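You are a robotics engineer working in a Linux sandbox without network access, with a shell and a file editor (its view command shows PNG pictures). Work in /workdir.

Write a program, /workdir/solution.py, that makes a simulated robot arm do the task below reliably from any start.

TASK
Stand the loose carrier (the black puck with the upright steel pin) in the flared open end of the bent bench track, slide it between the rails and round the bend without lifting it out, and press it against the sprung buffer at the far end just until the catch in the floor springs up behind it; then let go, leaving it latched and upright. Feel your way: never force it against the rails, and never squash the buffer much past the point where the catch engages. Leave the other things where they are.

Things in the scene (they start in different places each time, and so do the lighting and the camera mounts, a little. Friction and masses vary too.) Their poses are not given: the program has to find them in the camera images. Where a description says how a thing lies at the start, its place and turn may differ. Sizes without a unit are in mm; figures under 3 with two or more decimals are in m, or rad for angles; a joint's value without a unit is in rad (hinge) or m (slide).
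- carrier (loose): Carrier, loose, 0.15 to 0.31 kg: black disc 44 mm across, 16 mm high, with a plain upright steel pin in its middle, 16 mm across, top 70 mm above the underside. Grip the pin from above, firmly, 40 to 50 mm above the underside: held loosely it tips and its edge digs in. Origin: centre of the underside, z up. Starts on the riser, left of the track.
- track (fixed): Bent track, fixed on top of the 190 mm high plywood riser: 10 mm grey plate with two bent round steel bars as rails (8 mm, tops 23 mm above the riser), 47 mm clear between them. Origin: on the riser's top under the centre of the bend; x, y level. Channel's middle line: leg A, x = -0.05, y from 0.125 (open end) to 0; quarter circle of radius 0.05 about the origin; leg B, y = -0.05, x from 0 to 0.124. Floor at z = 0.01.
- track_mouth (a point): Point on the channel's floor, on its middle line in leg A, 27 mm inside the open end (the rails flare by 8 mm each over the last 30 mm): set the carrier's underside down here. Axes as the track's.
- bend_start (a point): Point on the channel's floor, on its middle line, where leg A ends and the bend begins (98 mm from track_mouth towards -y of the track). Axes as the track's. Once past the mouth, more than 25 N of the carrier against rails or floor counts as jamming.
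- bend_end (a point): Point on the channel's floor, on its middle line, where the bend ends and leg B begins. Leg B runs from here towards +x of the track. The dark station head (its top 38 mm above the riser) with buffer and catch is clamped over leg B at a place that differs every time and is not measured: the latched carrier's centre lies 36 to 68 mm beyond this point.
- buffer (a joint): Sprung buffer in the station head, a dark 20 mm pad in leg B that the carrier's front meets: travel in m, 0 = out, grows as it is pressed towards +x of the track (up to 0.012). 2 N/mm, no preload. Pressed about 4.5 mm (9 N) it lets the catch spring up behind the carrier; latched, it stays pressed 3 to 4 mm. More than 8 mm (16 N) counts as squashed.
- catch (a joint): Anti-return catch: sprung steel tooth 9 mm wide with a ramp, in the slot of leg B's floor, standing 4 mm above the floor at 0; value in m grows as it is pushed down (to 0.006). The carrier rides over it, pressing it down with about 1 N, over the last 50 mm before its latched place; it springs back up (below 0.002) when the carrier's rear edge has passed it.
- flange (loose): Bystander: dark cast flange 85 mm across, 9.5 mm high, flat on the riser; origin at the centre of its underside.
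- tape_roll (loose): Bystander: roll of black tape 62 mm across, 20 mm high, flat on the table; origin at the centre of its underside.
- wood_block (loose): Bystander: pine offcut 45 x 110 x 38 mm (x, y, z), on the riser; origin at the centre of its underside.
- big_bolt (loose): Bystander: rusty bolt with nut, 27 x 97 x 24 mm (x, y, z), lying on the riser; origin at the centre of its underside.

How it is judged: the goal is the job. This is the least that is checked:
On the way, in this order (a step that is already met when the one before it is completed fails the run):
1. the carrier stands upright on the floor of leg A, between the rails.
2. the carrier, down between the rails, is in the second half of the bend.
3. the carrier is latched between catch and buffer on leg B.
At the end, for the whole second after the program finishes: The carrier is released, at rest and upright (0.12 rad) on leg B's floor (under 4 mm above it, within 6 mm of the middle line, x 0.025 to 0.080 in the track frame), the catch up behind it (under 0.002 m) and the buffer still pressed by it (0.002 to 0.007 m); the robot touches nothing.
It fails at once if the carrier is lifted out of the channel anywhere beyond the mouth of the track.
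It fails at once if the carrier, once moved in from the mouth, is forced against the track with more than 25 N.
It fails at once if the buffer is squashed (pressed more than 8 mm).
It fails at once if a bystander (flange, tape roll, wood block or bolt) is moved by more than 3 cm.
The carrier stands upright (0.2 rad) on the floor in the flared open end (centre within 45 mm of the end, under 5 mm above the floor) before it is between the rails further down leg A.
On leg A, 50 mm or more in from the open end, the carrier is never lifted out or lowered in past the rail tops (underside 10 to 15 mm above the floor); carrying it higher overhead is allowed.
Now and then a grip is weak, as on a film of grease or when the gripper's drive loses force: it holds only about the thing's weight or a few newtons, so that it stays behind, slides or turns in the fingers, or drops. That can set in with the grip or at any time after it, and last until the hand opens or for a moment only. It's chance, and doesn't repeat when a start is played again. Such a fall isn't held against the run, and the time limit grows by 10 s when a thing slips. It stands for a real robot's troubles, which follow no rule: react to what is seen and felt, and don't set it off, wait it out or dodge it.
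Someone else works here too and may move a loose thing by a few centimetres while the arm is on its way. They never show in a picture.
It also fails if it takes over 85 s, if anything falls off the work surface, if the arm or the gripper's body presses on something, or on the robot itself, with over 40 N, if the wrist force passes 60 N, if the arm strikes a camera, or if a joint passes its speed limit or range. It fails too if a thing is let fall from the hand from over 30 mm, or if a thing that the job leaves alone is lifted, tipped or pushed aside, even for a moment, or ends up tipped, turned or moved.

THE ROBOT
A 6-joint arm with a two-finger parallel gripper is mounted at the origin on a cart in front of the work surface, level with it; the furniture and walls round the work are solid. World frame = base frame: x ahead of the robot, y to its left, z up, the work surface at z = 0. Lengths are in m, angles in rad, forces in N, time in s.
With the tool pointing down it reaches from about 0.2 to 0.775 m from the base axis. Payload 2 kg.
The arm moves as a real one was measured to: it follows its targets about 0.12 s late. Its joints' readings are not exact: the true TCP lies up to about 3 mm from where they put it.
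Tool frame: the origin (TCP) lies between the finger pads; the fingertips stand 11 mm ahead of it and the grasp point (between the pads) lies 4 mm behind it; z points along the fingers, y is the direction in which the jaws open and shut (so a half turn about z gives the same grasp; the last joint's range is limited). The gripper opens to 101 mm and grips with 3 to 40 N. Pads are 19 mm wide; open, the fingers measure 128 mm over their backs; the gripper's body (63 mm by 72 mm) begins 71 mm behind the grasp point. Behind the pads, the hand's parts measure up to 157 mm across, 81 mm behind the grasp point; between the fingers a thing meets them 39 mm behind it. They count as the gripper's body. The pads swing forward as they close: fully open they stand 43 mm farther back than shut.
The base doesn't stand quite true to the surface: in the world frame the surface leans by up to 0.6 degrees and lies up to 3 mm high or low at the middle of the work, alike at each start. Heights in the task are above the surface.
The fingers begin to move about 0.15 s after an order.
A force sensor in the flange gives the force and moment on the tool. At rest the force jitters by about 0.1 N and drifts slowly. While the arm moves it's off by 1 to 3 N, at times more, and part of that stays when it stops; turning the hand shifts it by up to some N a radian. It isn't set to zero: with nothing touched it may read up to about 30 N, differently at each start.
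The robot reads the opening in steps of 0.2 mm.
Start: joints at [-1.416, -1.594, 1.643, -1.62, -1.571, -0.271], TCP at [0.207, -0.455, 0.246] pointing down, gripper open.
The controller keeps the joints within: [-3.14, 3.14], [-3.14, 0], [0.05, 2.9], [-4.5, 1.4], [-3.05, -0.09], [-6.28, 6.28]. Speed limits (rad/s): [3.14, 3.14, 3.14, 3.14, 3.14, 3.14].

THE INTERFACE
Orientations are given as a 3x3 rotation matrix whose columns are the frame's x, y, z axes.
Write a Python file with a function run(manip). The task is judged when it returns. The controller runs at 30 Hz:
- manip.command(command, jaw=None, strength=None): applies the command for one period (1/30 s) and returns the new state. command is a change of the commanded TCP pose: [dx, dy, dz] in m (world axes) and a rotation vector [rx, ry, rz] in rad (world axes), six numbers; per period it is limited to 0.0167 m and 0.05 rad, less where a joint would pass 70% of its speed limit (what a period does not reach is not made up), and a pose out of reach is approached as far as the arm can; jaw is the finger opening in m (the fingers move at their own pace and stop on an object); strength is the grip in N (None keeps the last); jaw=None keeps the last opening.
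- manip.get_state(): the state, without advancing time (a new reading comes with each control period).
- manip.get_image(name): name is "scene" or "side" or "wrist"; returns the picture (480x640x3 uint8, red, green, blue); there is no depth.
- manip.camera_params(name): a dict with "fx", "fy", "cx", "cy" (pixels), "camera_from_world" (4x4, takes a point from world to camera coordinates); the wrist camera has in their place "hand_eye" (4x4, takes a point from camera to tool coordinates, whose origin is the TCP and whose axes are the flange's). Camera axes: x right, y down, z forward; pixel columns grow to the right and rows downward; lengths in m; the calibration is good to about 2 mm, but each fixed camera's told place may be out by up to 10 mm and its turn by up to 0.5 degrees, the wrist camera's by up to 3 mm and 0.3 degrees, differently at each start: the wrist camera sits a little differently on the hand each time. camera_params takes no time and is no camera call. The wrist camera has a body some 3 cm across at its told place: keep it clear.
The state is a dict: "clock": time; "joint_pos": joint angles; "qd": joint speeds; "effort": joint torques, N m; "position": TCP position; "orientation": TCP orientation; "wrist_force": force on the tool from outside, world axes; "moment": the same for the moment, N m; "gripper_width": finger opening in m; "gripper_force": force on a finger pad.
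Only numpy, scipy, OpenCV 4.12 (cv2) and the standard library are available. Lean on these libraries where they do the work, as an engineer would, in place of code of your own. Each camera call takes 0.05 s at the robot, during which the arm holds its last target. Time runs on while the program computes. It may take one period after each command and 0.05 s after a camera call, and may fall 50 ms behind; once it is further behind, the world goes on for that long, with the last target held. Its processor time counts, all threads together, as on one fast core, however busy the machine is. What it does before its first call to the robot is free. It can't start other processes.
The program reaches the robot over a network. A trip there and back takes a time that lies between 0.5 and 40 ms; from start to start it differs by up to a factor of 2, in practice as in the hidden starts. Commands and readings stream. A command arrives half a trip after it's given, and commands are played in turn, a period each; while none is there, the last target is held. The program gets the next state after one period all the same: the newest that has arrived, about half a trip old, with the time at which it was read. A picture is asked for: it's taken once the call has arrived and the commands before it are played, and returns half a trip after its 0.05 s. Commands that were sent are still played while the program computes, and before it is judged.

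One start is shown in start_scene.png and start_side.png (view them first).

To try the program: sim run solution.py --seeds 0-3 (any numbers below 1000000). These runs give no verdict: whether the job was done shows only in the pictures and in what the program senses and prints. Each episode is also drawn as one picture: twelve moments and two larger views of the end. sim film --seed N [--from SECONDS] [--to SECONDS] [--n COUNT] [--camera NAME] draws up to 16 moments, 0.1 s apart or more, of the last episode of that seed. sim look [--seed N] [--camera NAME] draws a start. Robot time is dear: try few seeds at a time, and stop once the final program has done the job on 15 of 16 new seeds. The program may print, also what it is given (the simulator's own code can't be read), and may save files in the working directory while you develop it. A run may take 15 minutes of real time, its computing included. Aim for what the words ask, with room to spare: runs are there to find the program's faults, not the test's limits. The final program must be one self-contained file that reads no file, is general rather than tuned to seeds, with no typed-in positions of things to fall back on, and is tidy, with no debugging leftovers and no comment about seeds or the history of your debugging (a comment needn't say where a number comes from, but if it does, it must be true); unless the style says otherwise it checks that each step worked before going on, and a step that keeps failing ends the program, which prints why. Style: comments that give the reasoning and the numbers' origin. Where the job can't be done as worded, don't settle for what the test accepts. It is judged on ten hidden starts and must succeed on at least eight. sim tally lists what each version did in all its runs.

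View /workdir/start_scene.png

View /workdir/start_side.png

```bash
cd /workdir; ls -la; sim --help; sim run --help; sim look --help; sim film --help; nproc; python3 -V
```

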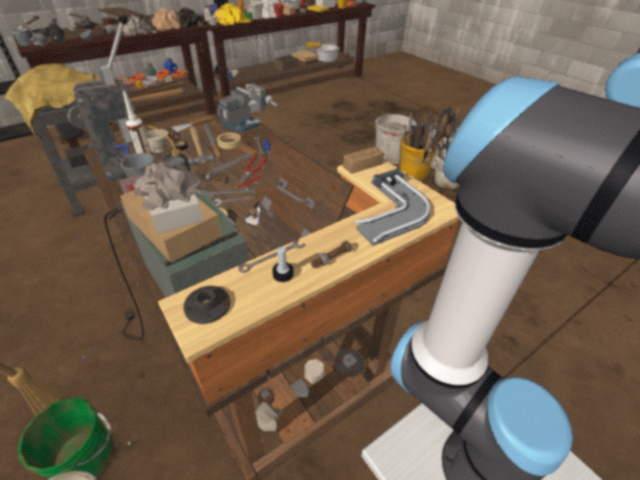

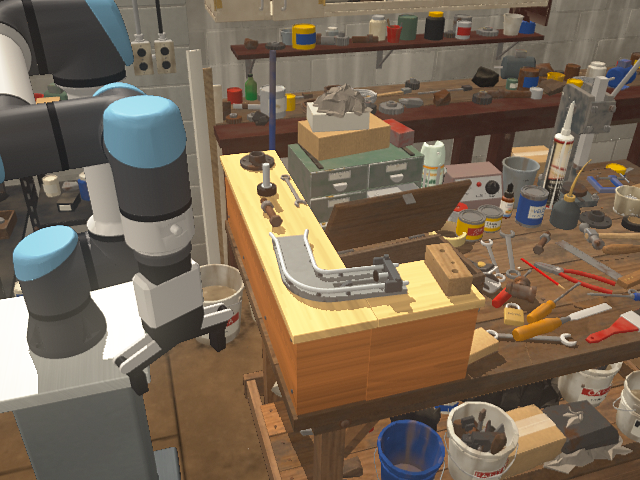

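```text
total 936
drwxr-xr-x  3 agent agent   4096 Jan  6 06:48 .
drwxr-xr-x 23 root  root    4096 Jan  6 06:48 ..
drwxr-xr-x  2 agent agent   4096 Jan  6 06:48 pics
-rw-r--r--  1 agent agent 477226 Jan  1  1970 start_scene.png
-rw-r--r--  1 agent agent 463212 Jan  1  1970 start_side.png
usage: sim [-h] {run,look,film,tally} ...

positional arguments:
  {run,look,film,tally}

options:
  -h, --help            show this help message and exit
usage: sim run [-h] [--seeds SEEDS] [--film] program

positional arguments:
  program

options:
  -h, --help     show this help message and exit
  --seeds SEEDS
  --film
usage: sim look [-h] [--seed SEED] [--camera CAMERA]

options:
  -h, --help       show this help message and exit
  --seed SEED
  --camera CAMERA
usage: sim film [-h] [--seed SEED] [--from START] [--to STOP] [--n N]
                [--camera CAMERA]

options:
  -h, --help       show this help message and exit
  --seed SEED
  --from START
  --to STOP
  --n N
  --camera CAMERA
4
Python 3.13.15
```

```bash
cd /workdir; mkdir -p d; cat > probe.py <<'E'
import numpy as np, cv2, pickle, time, os
def run(m):
    np.set_printoptions(precision=4, suppress=True)
    s=m.get_state(); print(s)
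    D={}
    for n in ('scene','side','wrist'):
        p=m.camera_params(n); print(n,p)
        D[n]=(m.get_image(n),p)
        if 'camera_from_world' in p: print(np.linalg.inv(p['camera_from_world']))
    D['s']=s
    k=len(os.listdir('d'))
    pickle.dump(D,open('d/p%d.pkl'%k,'wb'))
E
sim run probe.py --seeds 0-1; ls d pics; for s in 2 3 4 5; do sim look --seed $s --camera side; done
```

```text
seed 0: ran (1.55 s)
  peaks (forces smoothed over 0.04 s; joint_speed as a share of its limit): {'wrist_N': 0.03, 'joint_speed': 0.0}
  printed:
    {'clock': 0.0, 'joint_pos': array([-1.4163, -1.5939,  1.6434, -1.6203, -1.5708, -0.2714]), 'qd': array([ 0.0021, -0.0012, -0.0036, -0.0014, -0.0026, -0.0003]), 'effort': array([ -0.1365, -21.2905, -22.5153,  -2.4132,  -0.0097,   0.006 ]), 'position': array([ 0.2065, -0.4553,  0.246 ]), 'orientation': array([[ 0.4131, -0.9107, -0.    ],
           [-0.9107, -0.4131,  0.    ],
           [-0.    , -0.    , -1.    ]]), 'wrist_force': array([  5.3264,   9.9707, -16.6839]), 'moment': array([ 0.3122, -0.0233,  0.0863]), 'gripper_force': 0.0, 'gripper_width': 0.100688}
    scene {'fx': 383.0241848624474, 'fy': 383.0241848624474, 'cx': 315.15954410627506, 'cy': 236.27586446422868, 'camera_from_world': array([[-0.5912, -0.806 , -0.0282,  0.3046],
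           [-0.5185,  0.4066, -0.7522,  0.3798],
           [ 0.6178, -0.4301, -0.6583,  0.6619],
           [ 0.    ,  0.    ,  0.    ,  1.    ]])}
    [[-0.5912 -0.5185  0.6178 -0.0319]
     [-0.806   0.4066 -0.4301  0.3758]
     [-0.0282 -0.7522 -0.6583  0.73  ]
     [ 0.      0.      0.      1.    ]]
    side {'fx': 599.4673706090855, 'fy': 599.4673706090855, 'cx': 320.38256832884014, 'cy': 230.7024934655798, 'camera_from_world': array([[ 0.9369, -0.3489, -0.0213, -0.5104],
           [-0.1981, -0.4795, -0.8549,  0.2176],
           [ 0.288 ,  0.8052, -0.5184,  1.2274],
           [ 0.    ,  0.    ,  0.    ,  1.    ]])}
    [[ 0.9369 -0.1981  0.288   0.1677]
     [-0.3489 -0.4795  0.8052 -1.0619]
     [-0.0213 -0.8549 -0.5184  0.8114]
     [ 0.      0.      0.      1.    ]]
    wrist {'fx': 529.7495487498178, 'fy': 529.7495487498178, 'cx': 318.90247935848413, 'cy': 246.78735329721997, 'hand_eye': array([[ 0.0009, -0.9164, -0.4002,  0.092 ],
           [ 1.    ,  0.0005,  0.0011, -0.0027],
           [-0.0008, -0.4002,  0.9164, -0.1624],
           [ 0.    ,  0.    ,  0.    ,  1.    ]])}
seed 1: ran (1.53 s)
  peaks (forces smoothed over 0.04 s; joint_speed as a share of its limit): {'wrist_N': 0.03, 'joint_speed': 0.0}
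  printed:
    {'clock': 0.0, 'joint_pos': array([-1.4163, -1.5939,  1.6434, -1.6203, -1.5708, -0.2713]), 'qd': array([-0.0004,  0.0006, -0.003 , -0.    ,  0.0046,  0.003 ]), 'effort': array([ -0.1332, -21.3103, -22.5079,  -2.4109,   0.0069,   0.014 ]), 'position': array([ 0.2065, -0.4554,  0.246 ]), 'orientation': array([[ 0.413 , -0.9107,  0.    ],
           [-0.9107, -0.413 , -0.    ],
           [ 0.    , -0.    , -1.    ]]), 'wrist_force': array([ 1.4111, -9.6955, -4.3073]), 'moment': array([0.0256, 0.0066, 0.001 ]), 'gripper_force': 0.0, 'gripper_width': 0.100688}
    scene {'fx': 383.0241848624474, 'fy': 383.0241848624474, 'cx': 315.15954410627506, 'cy': 236.27586446422868, 'camera_from_world': array([[-0.5477, -0.8366, -0.0122,  0.3319],
           [-0.5414,  0.3655, -0.7572,  0.3999],
           [ 0.6379, -0.4081, -0.6531,  0.6464],
           [ 0.    ,  0.    ,  0.    ,  1.    ]])}
    [[-0.5477 -0.5414  0.6379 -0.014 ]
     [-0.8366  0.3655 -0.4081  0.3953]
     [-0.0122 -0.7572 -0.6531  0.729 ]
     [ 0.      0.      0.      1.    ]]
    side {'fx': 599.4673706090855, 'fy': 599.4673706090855, 'cx': 320.38256832884014, 'cy': 230.7024934655798, 'camera_from_world': array([[ 0.942 , -0.3355, -0.0081, -0.5226],
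           [-0.1902, -0.5141, -0.8364,  0.1901],
           [ 0.2764,  0.7894, -0.5481,  1.2413],
           [ 0.    ,  0.    ,  0.    ,  1.    ]])}
    [[ 0.942  -0.1902  0.2764  0.1854]
     [-0.3355 -0.5141  0.7894 -1.0575]
     [-0.0081 -0.8364 -0.5481  0.8352]
     [ 0.      0.      0.      1.    ]]
    wrist {'fx': 529.7495487498178, 'fy': 529.7495487498178, 'cx': 318.90247935848413, 'cy': 246.78735329721997, 'hand_eye': array([[ 0.0009, -0.9164, -0.4002,  0.092 ],
           [ 1.    ,  0.0005,  0.0011, -0.0027],
           [-0.0008, -0.4002,  0.9164, -0.1624],
           [ 0.    ,  0.    ,  0.    ,  1.    ]])}
2 run
d:
p0.pkl
p1.pkl

pics:
picture: /workdir/pics/look_1.png
picture: /workdir/pics/look_2.png
picture: /workdir/pics/look_3.png
picture: /workdir/pics/look_4.png
```

```bash
cd /workdir; cat > v.py <<'E'
import pickle,cv2,numpy as np
r=[]
for k in (0,1):
    D=pickle.load(open(f'd/p{k}.pkl','rb'))
    r.append(np.hstack([D[n][0] for n in ('scene','side','wrist')]))
cv2.imwrite('v.png',np.vstack(r)[...,::-1])
a=[cv2.imread(f'pics/look_{i}.png') for i in range(1,5)]
cv2.imwrite('v2.png',np.vstack([np.hstack(a[:2]),np.hstack(a[2:])]))
E
python3 v.py; ls -R
```

View /workdir/v.png

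View /workdir/v2.png

```text
.:
d
pics
probe.py
start_scene.png
start_side.png
v.png
v.py
v2.png

./d:
p0.pkl
p1.pkl

./pics:
look_1.png
look_2.png
look_3.png
look_4.png
```

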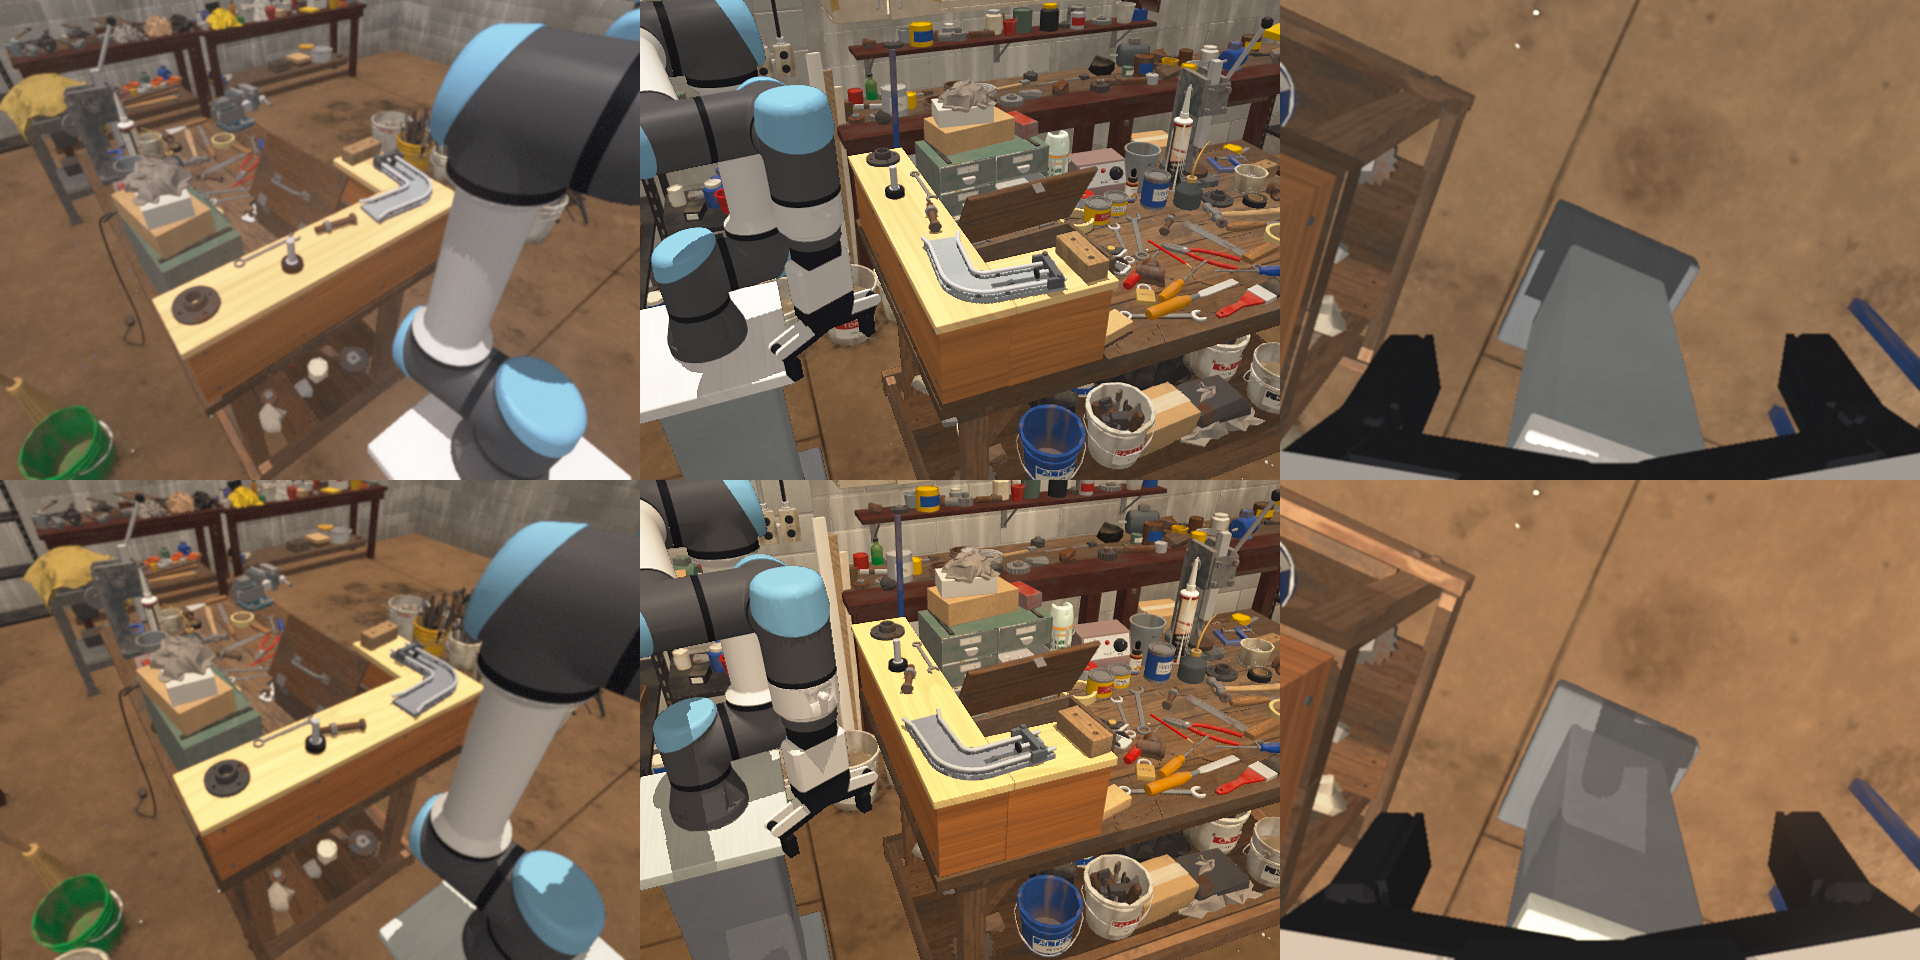

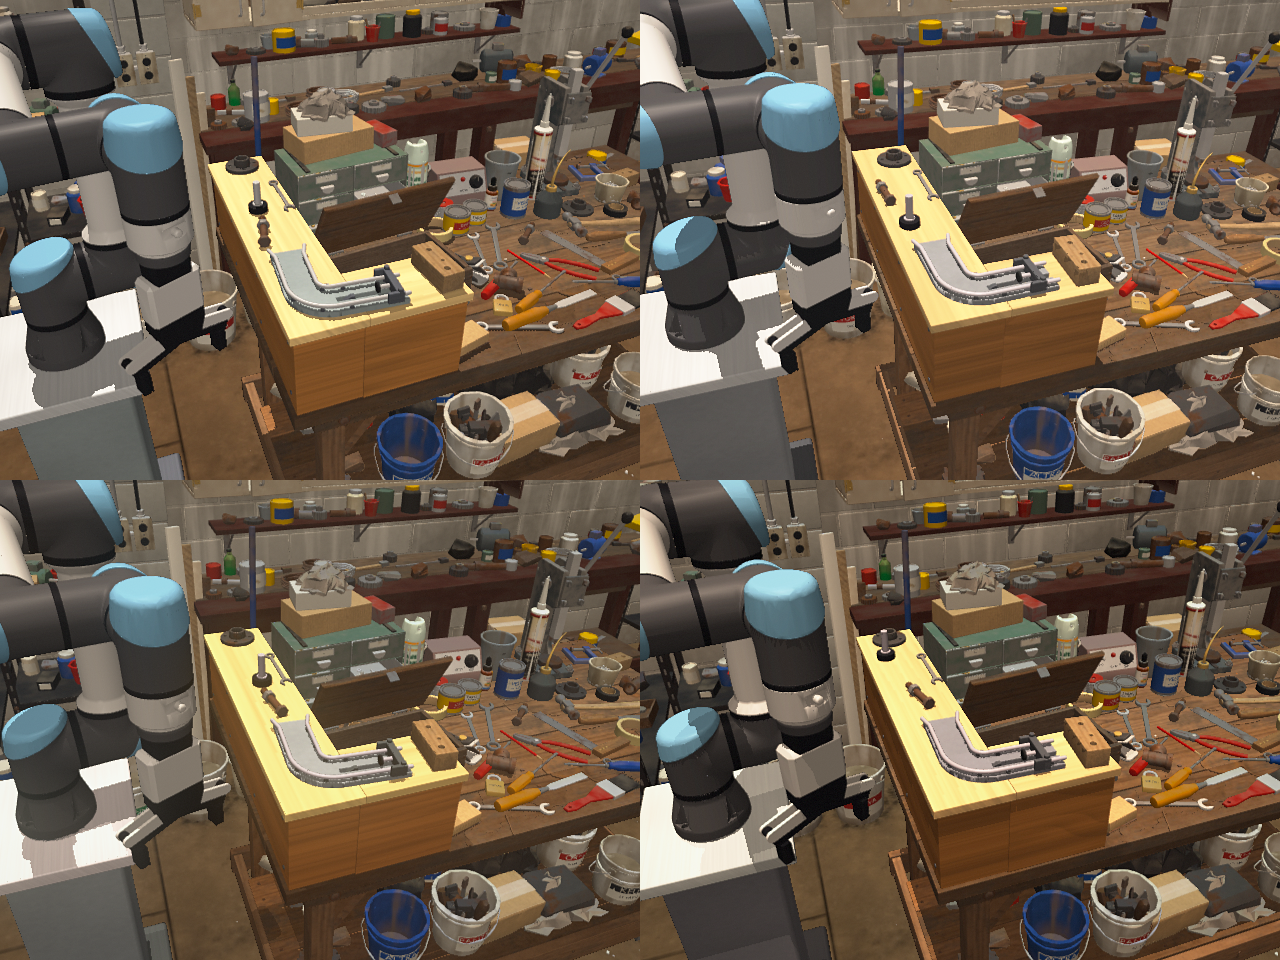

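```bash
cd /workdir; cat > v.py <<'E'
import pickle,cv2,numpy as np
r=[]
def ortho(im,p,z,x0=.25,x1=.85,y0=-.45,y1=.5,res=.001):
    X,Y=np.meshgrid(np.arange(x1,x0,-res),np.arange(y1,y0,-res),indexing='ij')
    P=np.stack([X,Y,np.full_like(X,z),np.ones_like(X)],-1)@p['camera_from_world'].T
    u=p['fx']*P[...,0]/P[...,2]+p['cx'];v=p['fy']*P[...,1]/P[...,2]+p['cy']
    o=cv2.remap(im,u.astype('f'),v.astype('f'),cv2.INTER_CUBIC)
    for x in np.arange(.3,.85,.1):
        cv2.line(o,(0,int((x1-x)/res)),(2000,int((x1-x)/res)),(0,255,0),1);cv2.putText(o,'%.1f'%x,(0,int((x1-x)/res)),0,.5,(255,255,255))
    for y in np.arange(-.4,.5,.1):
        cv2.line(o,(int((y1-y)/res),0),(int((y1-y)/res),2000),(0,255,0),1);cv2.putText(o,'%.1f'%y,(int((y1-y)/res),15),0,.5,(255,255,255))
    return o
for k in (0,1):
    D=pickle.load(open(f'd/p{k}.pkl','rb'))
    r.append(np.hstack([ortho(*D[n],.19) for n in ('scene','side')]))
cv2.imwrite('v.png',np.vstack(r)[...,::-1])
E
python3 v.py
```

View /workdir/v.png

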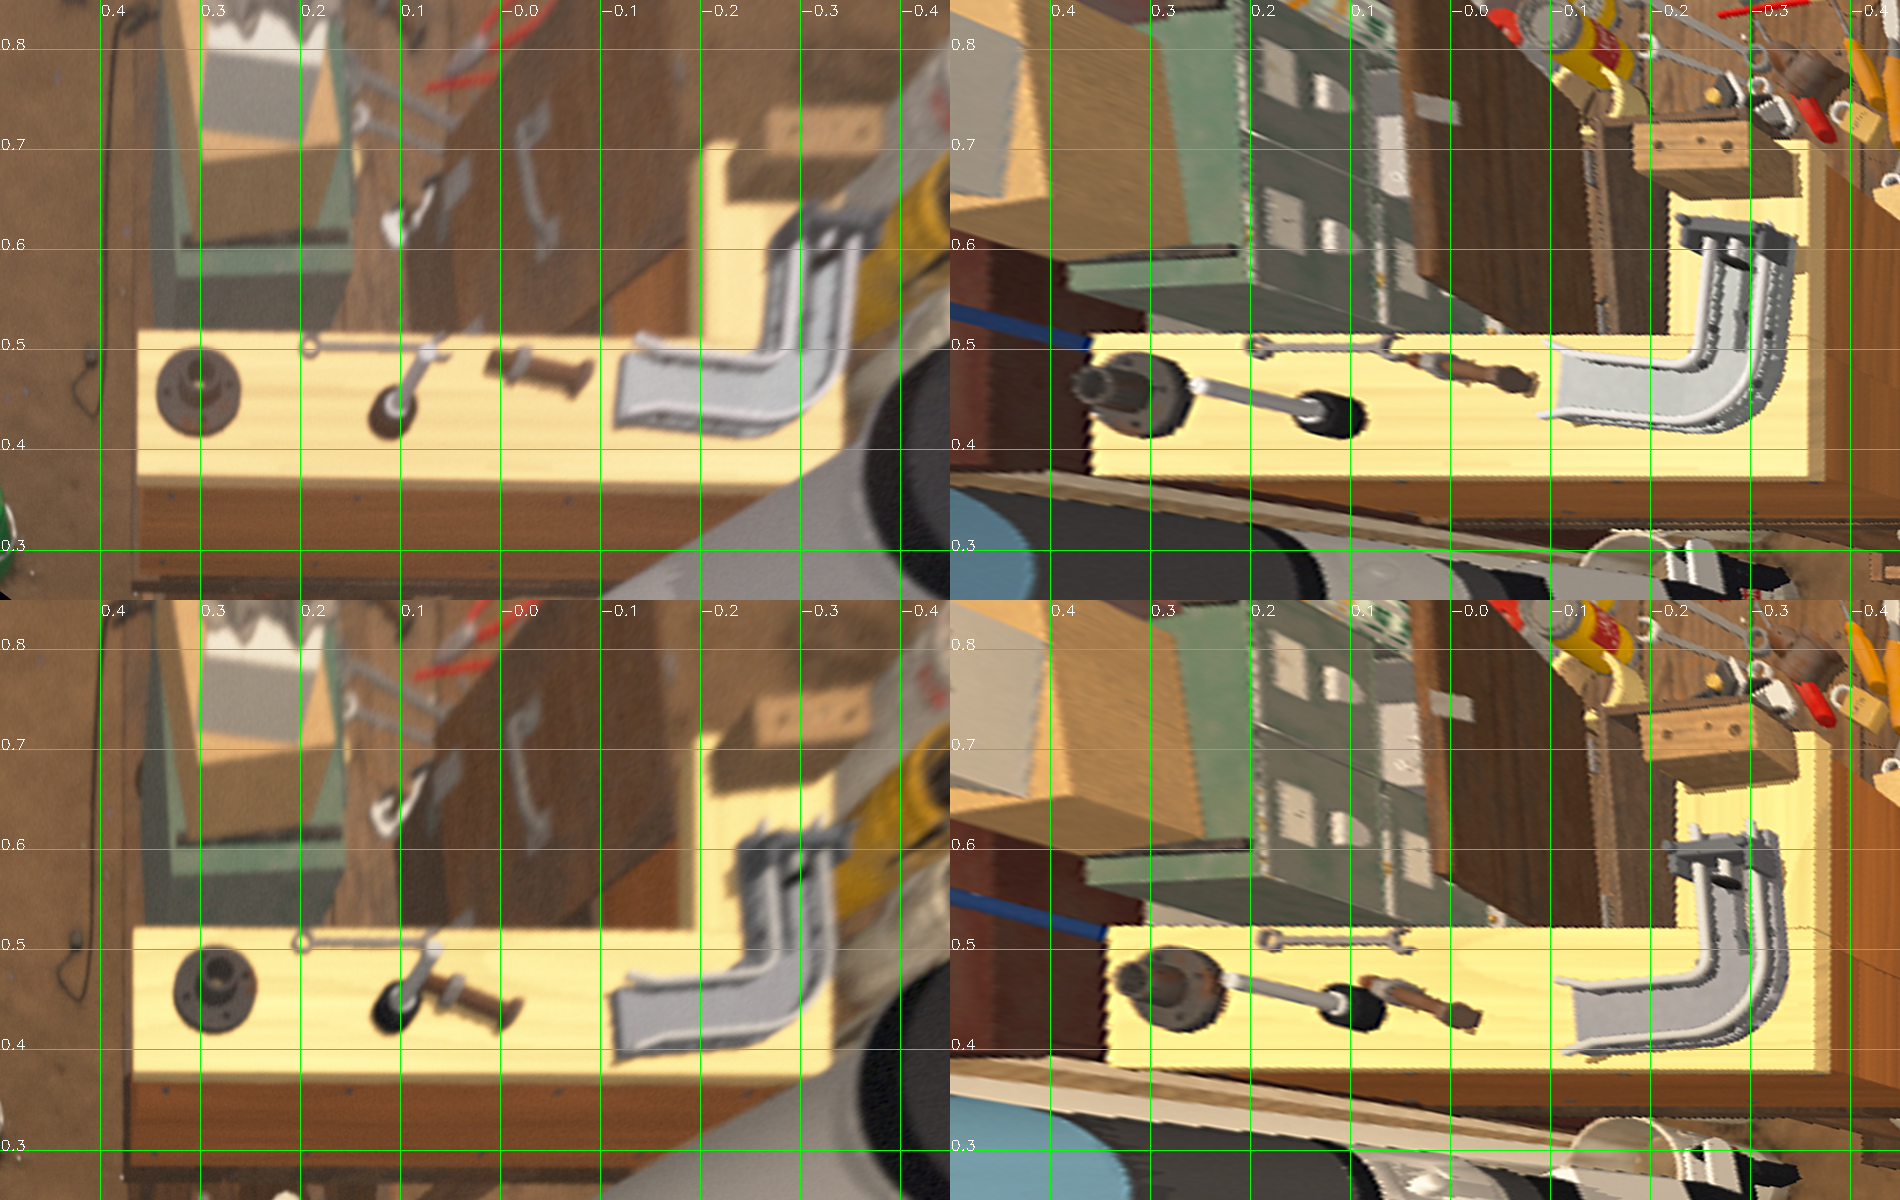

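```bash
cd /workdir; rm d/*; cat > probe.py <<'E'
import numpy as np, cv2, pickle, time, os
from scipy.spatial.transform import Rotation as Rot
def run(m):
    np.set_printoptions(precision=4, suppress=True)
    s=m.get_state(); P=s['position'].copy(); R=s['orientation'].copy(); L=[]
    D={n:(m.get_image(n),m.camera_params(n)) for n in ('scene','side')}
    D['w']=[]
    def go(p,Rg,T):
        nonlocal P,R
        n=int(T*30); t=np.linspace(0,1,n+1); w=np.diff(10*t**3-15*t**4+6*t**5)
        d=np.r_[np.array(p)-P,Rot.from_matrix(Rg@R.T).as_rotvec()]
        for k in w: L.append(m.command(d*k))
        for k in range(12): L.append(m.command(np.zeros(6)))
        P=np.array(p);R=Rg
        s=m.get_state(); print(P,s['position'],s['joint_pos'],s['wrist_force'])
        D['w'].append((m.get_image('wrist'),m.camera_params('wrist'),s))
    Rg=np.array([[0,-1,0],[-1,0,0],[0,0,-1.]])
    go(P+[0,0,.1],R,.8)
    go([.49,-.23,.35],Rg,2)
    go([.46,-.17,.29],Rg,1)
    go([.45,.1,.35],Rg,1.6)
    go([.45,.1,.29],Rg,.7)
    D['L']=L
    k=len(os.listdir('d'))
    pickle.dump(D,open('d/p%d.pkl'%k,'wb'))
E
sim run probe.py --seeds 2-5; cat > v.py <<'E'
import pickle,cv2,numpy as np
r=[]
for k in range(4):
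    D=pickle.load(open(f'd/p{k}.pkl','rb'))
    r.append(np.hstack([D['w'][n][0] for n in (1,2,3)]))
cv2.imwrite('v.png',np.vstack(r)[...,::-1])
E
python3 v.py
```

View /workdir/v.png

```text
seed 2: ran (9.97 s)
  peaks (forces smoothed over 0.04 s; joint_speed as a share of its limit): {'wrist_N': 0.9, 'joint_speed': 0.35}; upsets: ['carrier was moved 19 mm at 6.2 s']
  printed:
    [ 0.2065 -0.4553  0.346 ] [ 0.2065 -0.4554  0.346 ] [-1.4163 -1.5754  1.3686 -1.3641 -1.5708 -0.2713] [ -0.5251  -3.9846 -14.1822]
    [ 0.49 -0.23  0.35] [ 0.49 -0.23  0.35] [-0.689  -1.4715  1.2488 -1.3481 -1.5708  0.8817] [ -0.7094  -4.7057 -13.9215]
    [ 0.46 -0.17  0.29] [ 0.46 -0.17  0.29] [-0.6308 -1.6167  1.5529 -1.5071 -1.5708  0.94  ] [ -0.5047  -4.0765 -14.2663]
    [0.45 0.1  0.35] [0.45 0.1  0.35] [-0.0763 -1.6681  1.4455 -1.3482 -1.5709  1.4945] [ -1.2857  -4.3296 -14.2451]
    [0.45 0.1  0.29] [0.45   0.1    0.2901] [-0.0763 -1.6887  1.6185 -1.5007 -1.5708  1.4944] [ -0.3499  -4.1787 -14.4775]
seed 3: ran (9.98 s)
  peaks (forces smoothed over 0.04 s; joint_speed as a share of its limit): {'wrist_N': 0.91, 'joint_speed': 0.35}; upsets: ['carrier was moved 25 mm at 2.8 s']
  printed:
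    [ 0.2065 -0.4553  0.346 ] [ 0.2065 -0.4554  0.346 ] [-1.4163 -1.5754  1.3686 -1.3641 -1.5708 -0.2713] [ 4.6811 -0.0786 -0.3257]
    [ 0.49 -0.23  0.35] [ 0.49 -0.23  0.35] [-0.6891 -1.4715  1.2488 -1.348  -1.5708  0.8818] [ 4.5307 -0.6447  0.0403]
    [ 0.46 -0.17  0.29] [ 0.46 -0.17  0.29] [-0.6308 -1.6166  1.5529 -1.5071 -1.5708  0.94  ] [ 5.1753 -0.708   0.2532]
    [0.45 0.1  0.35] [0.45 0.1  0.35] [-0.0763 -1.668   1.4456 -1.3482 -1.5708  1.4945] [ 5.0592 -1.0937 -0.0895]
    [0.45 0.1  0.29] [0.45 0.1  0.29] [-0.0763 -1.6886  1.6185 -1.5006 -1.5708  1.4945] [ 4.8586 -0.5553  0.3532]
seed 4: ran (10.0 s)
  peaks (forces smoothed over 0.04 s; joint_speed as a share of its limit): {'wrist_N': 0.91, 'joint_speed': 0.35}
  printed:
    [ 0.2065 -0.4553  0.346 ] [ 0.2065 -0.4553  0.346 ] [-1.4163 -1.5754  1.3686 -1.3641 -1.5708 -0.2713] [-11.3734  -0.866   -3.8239]
    [ 0.49 -0.23  0.35] [ 0.49 -0.23  0.35] [-0.689  -1.4715  1.2488 -1.348  -1.5709  0.8818] [-11.9851   0.1061  -3.4989]
    [ 0.46 -0.17  0.29] [ 0.46 -0.17  0.29] [-0.6308 -1.6166  1.5529 -1.5071 -1.5709  0.94  ] [-11.8949   0.2683  -3.6022]
    [0.45 0.1  0.35] [0.45 0.1  0.35] [-0.0763 -1.6681  1.4455 -1.3482 -1.5708  1.4946] [-11.4747  -0.2313  -3.5645]
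    [0.45 0.1  0.29] [0.45 0.1  0.29] [-0.0763 -1.6886  1.6185 -1.5006 -1.5708  1.4945] [-11.9364   0.0885  -3.462 ]
seed 5: ran (10.06 s)
  peaks (forces smoothed over 0.04 s; joint_speed as a share of its limit): {'wrist_N': 0.91, 'joint_speed': 0.35}
  printed:
    [ 0.2065 -0.4553  0.346 ] [ 0.2065 -0.4554  0.346 ] [-1.4163 -1.5753  1.3686 -1.3641 -1.5708 -0.2713] [  2.3429 -12.2462  -2.6544]
    [ 0.49 -0.23  0.35] [ 0.49 -0.23  0.35] [-0.6891 -1.4715  1.2488 -1.348  -1.5708  0.8817] [  2.866  -12.421   -2.4671]
    [ 0.46 -0.17  0.29] [ 0.46 -0.17  0.29] [-0.6308 -1.6166  1.5529 -1.5071 -1.5708  0.94  ] [  3.5579 -11.714   -1.7438]
    [0.45 0.1  0.35] [0.45 0.1  0.35] [-0.0763 -1.6681  1.4456 -1.3483 -1.5708  1.4945] [  2.919  -12.625   -2.5021]
    [0.45 0.1  0.29] [0.45 0.1  0.29] [-0.0763 -1.6887  1.6186 -1.5007 -1.5708  1.4945] [  3.6652 -11.6633  -2.0712]
seed 2 drawn, picture: /workdir/pics/film_6_2.png
seed 3 drawn, picture: /workdir/pics/film_6_3.png
seed 4 drawn, picture: /workdir/pics/film_6_4.png
seed 5 drawn, picture: /workdir/pics/film_6_5.png
4 run
```

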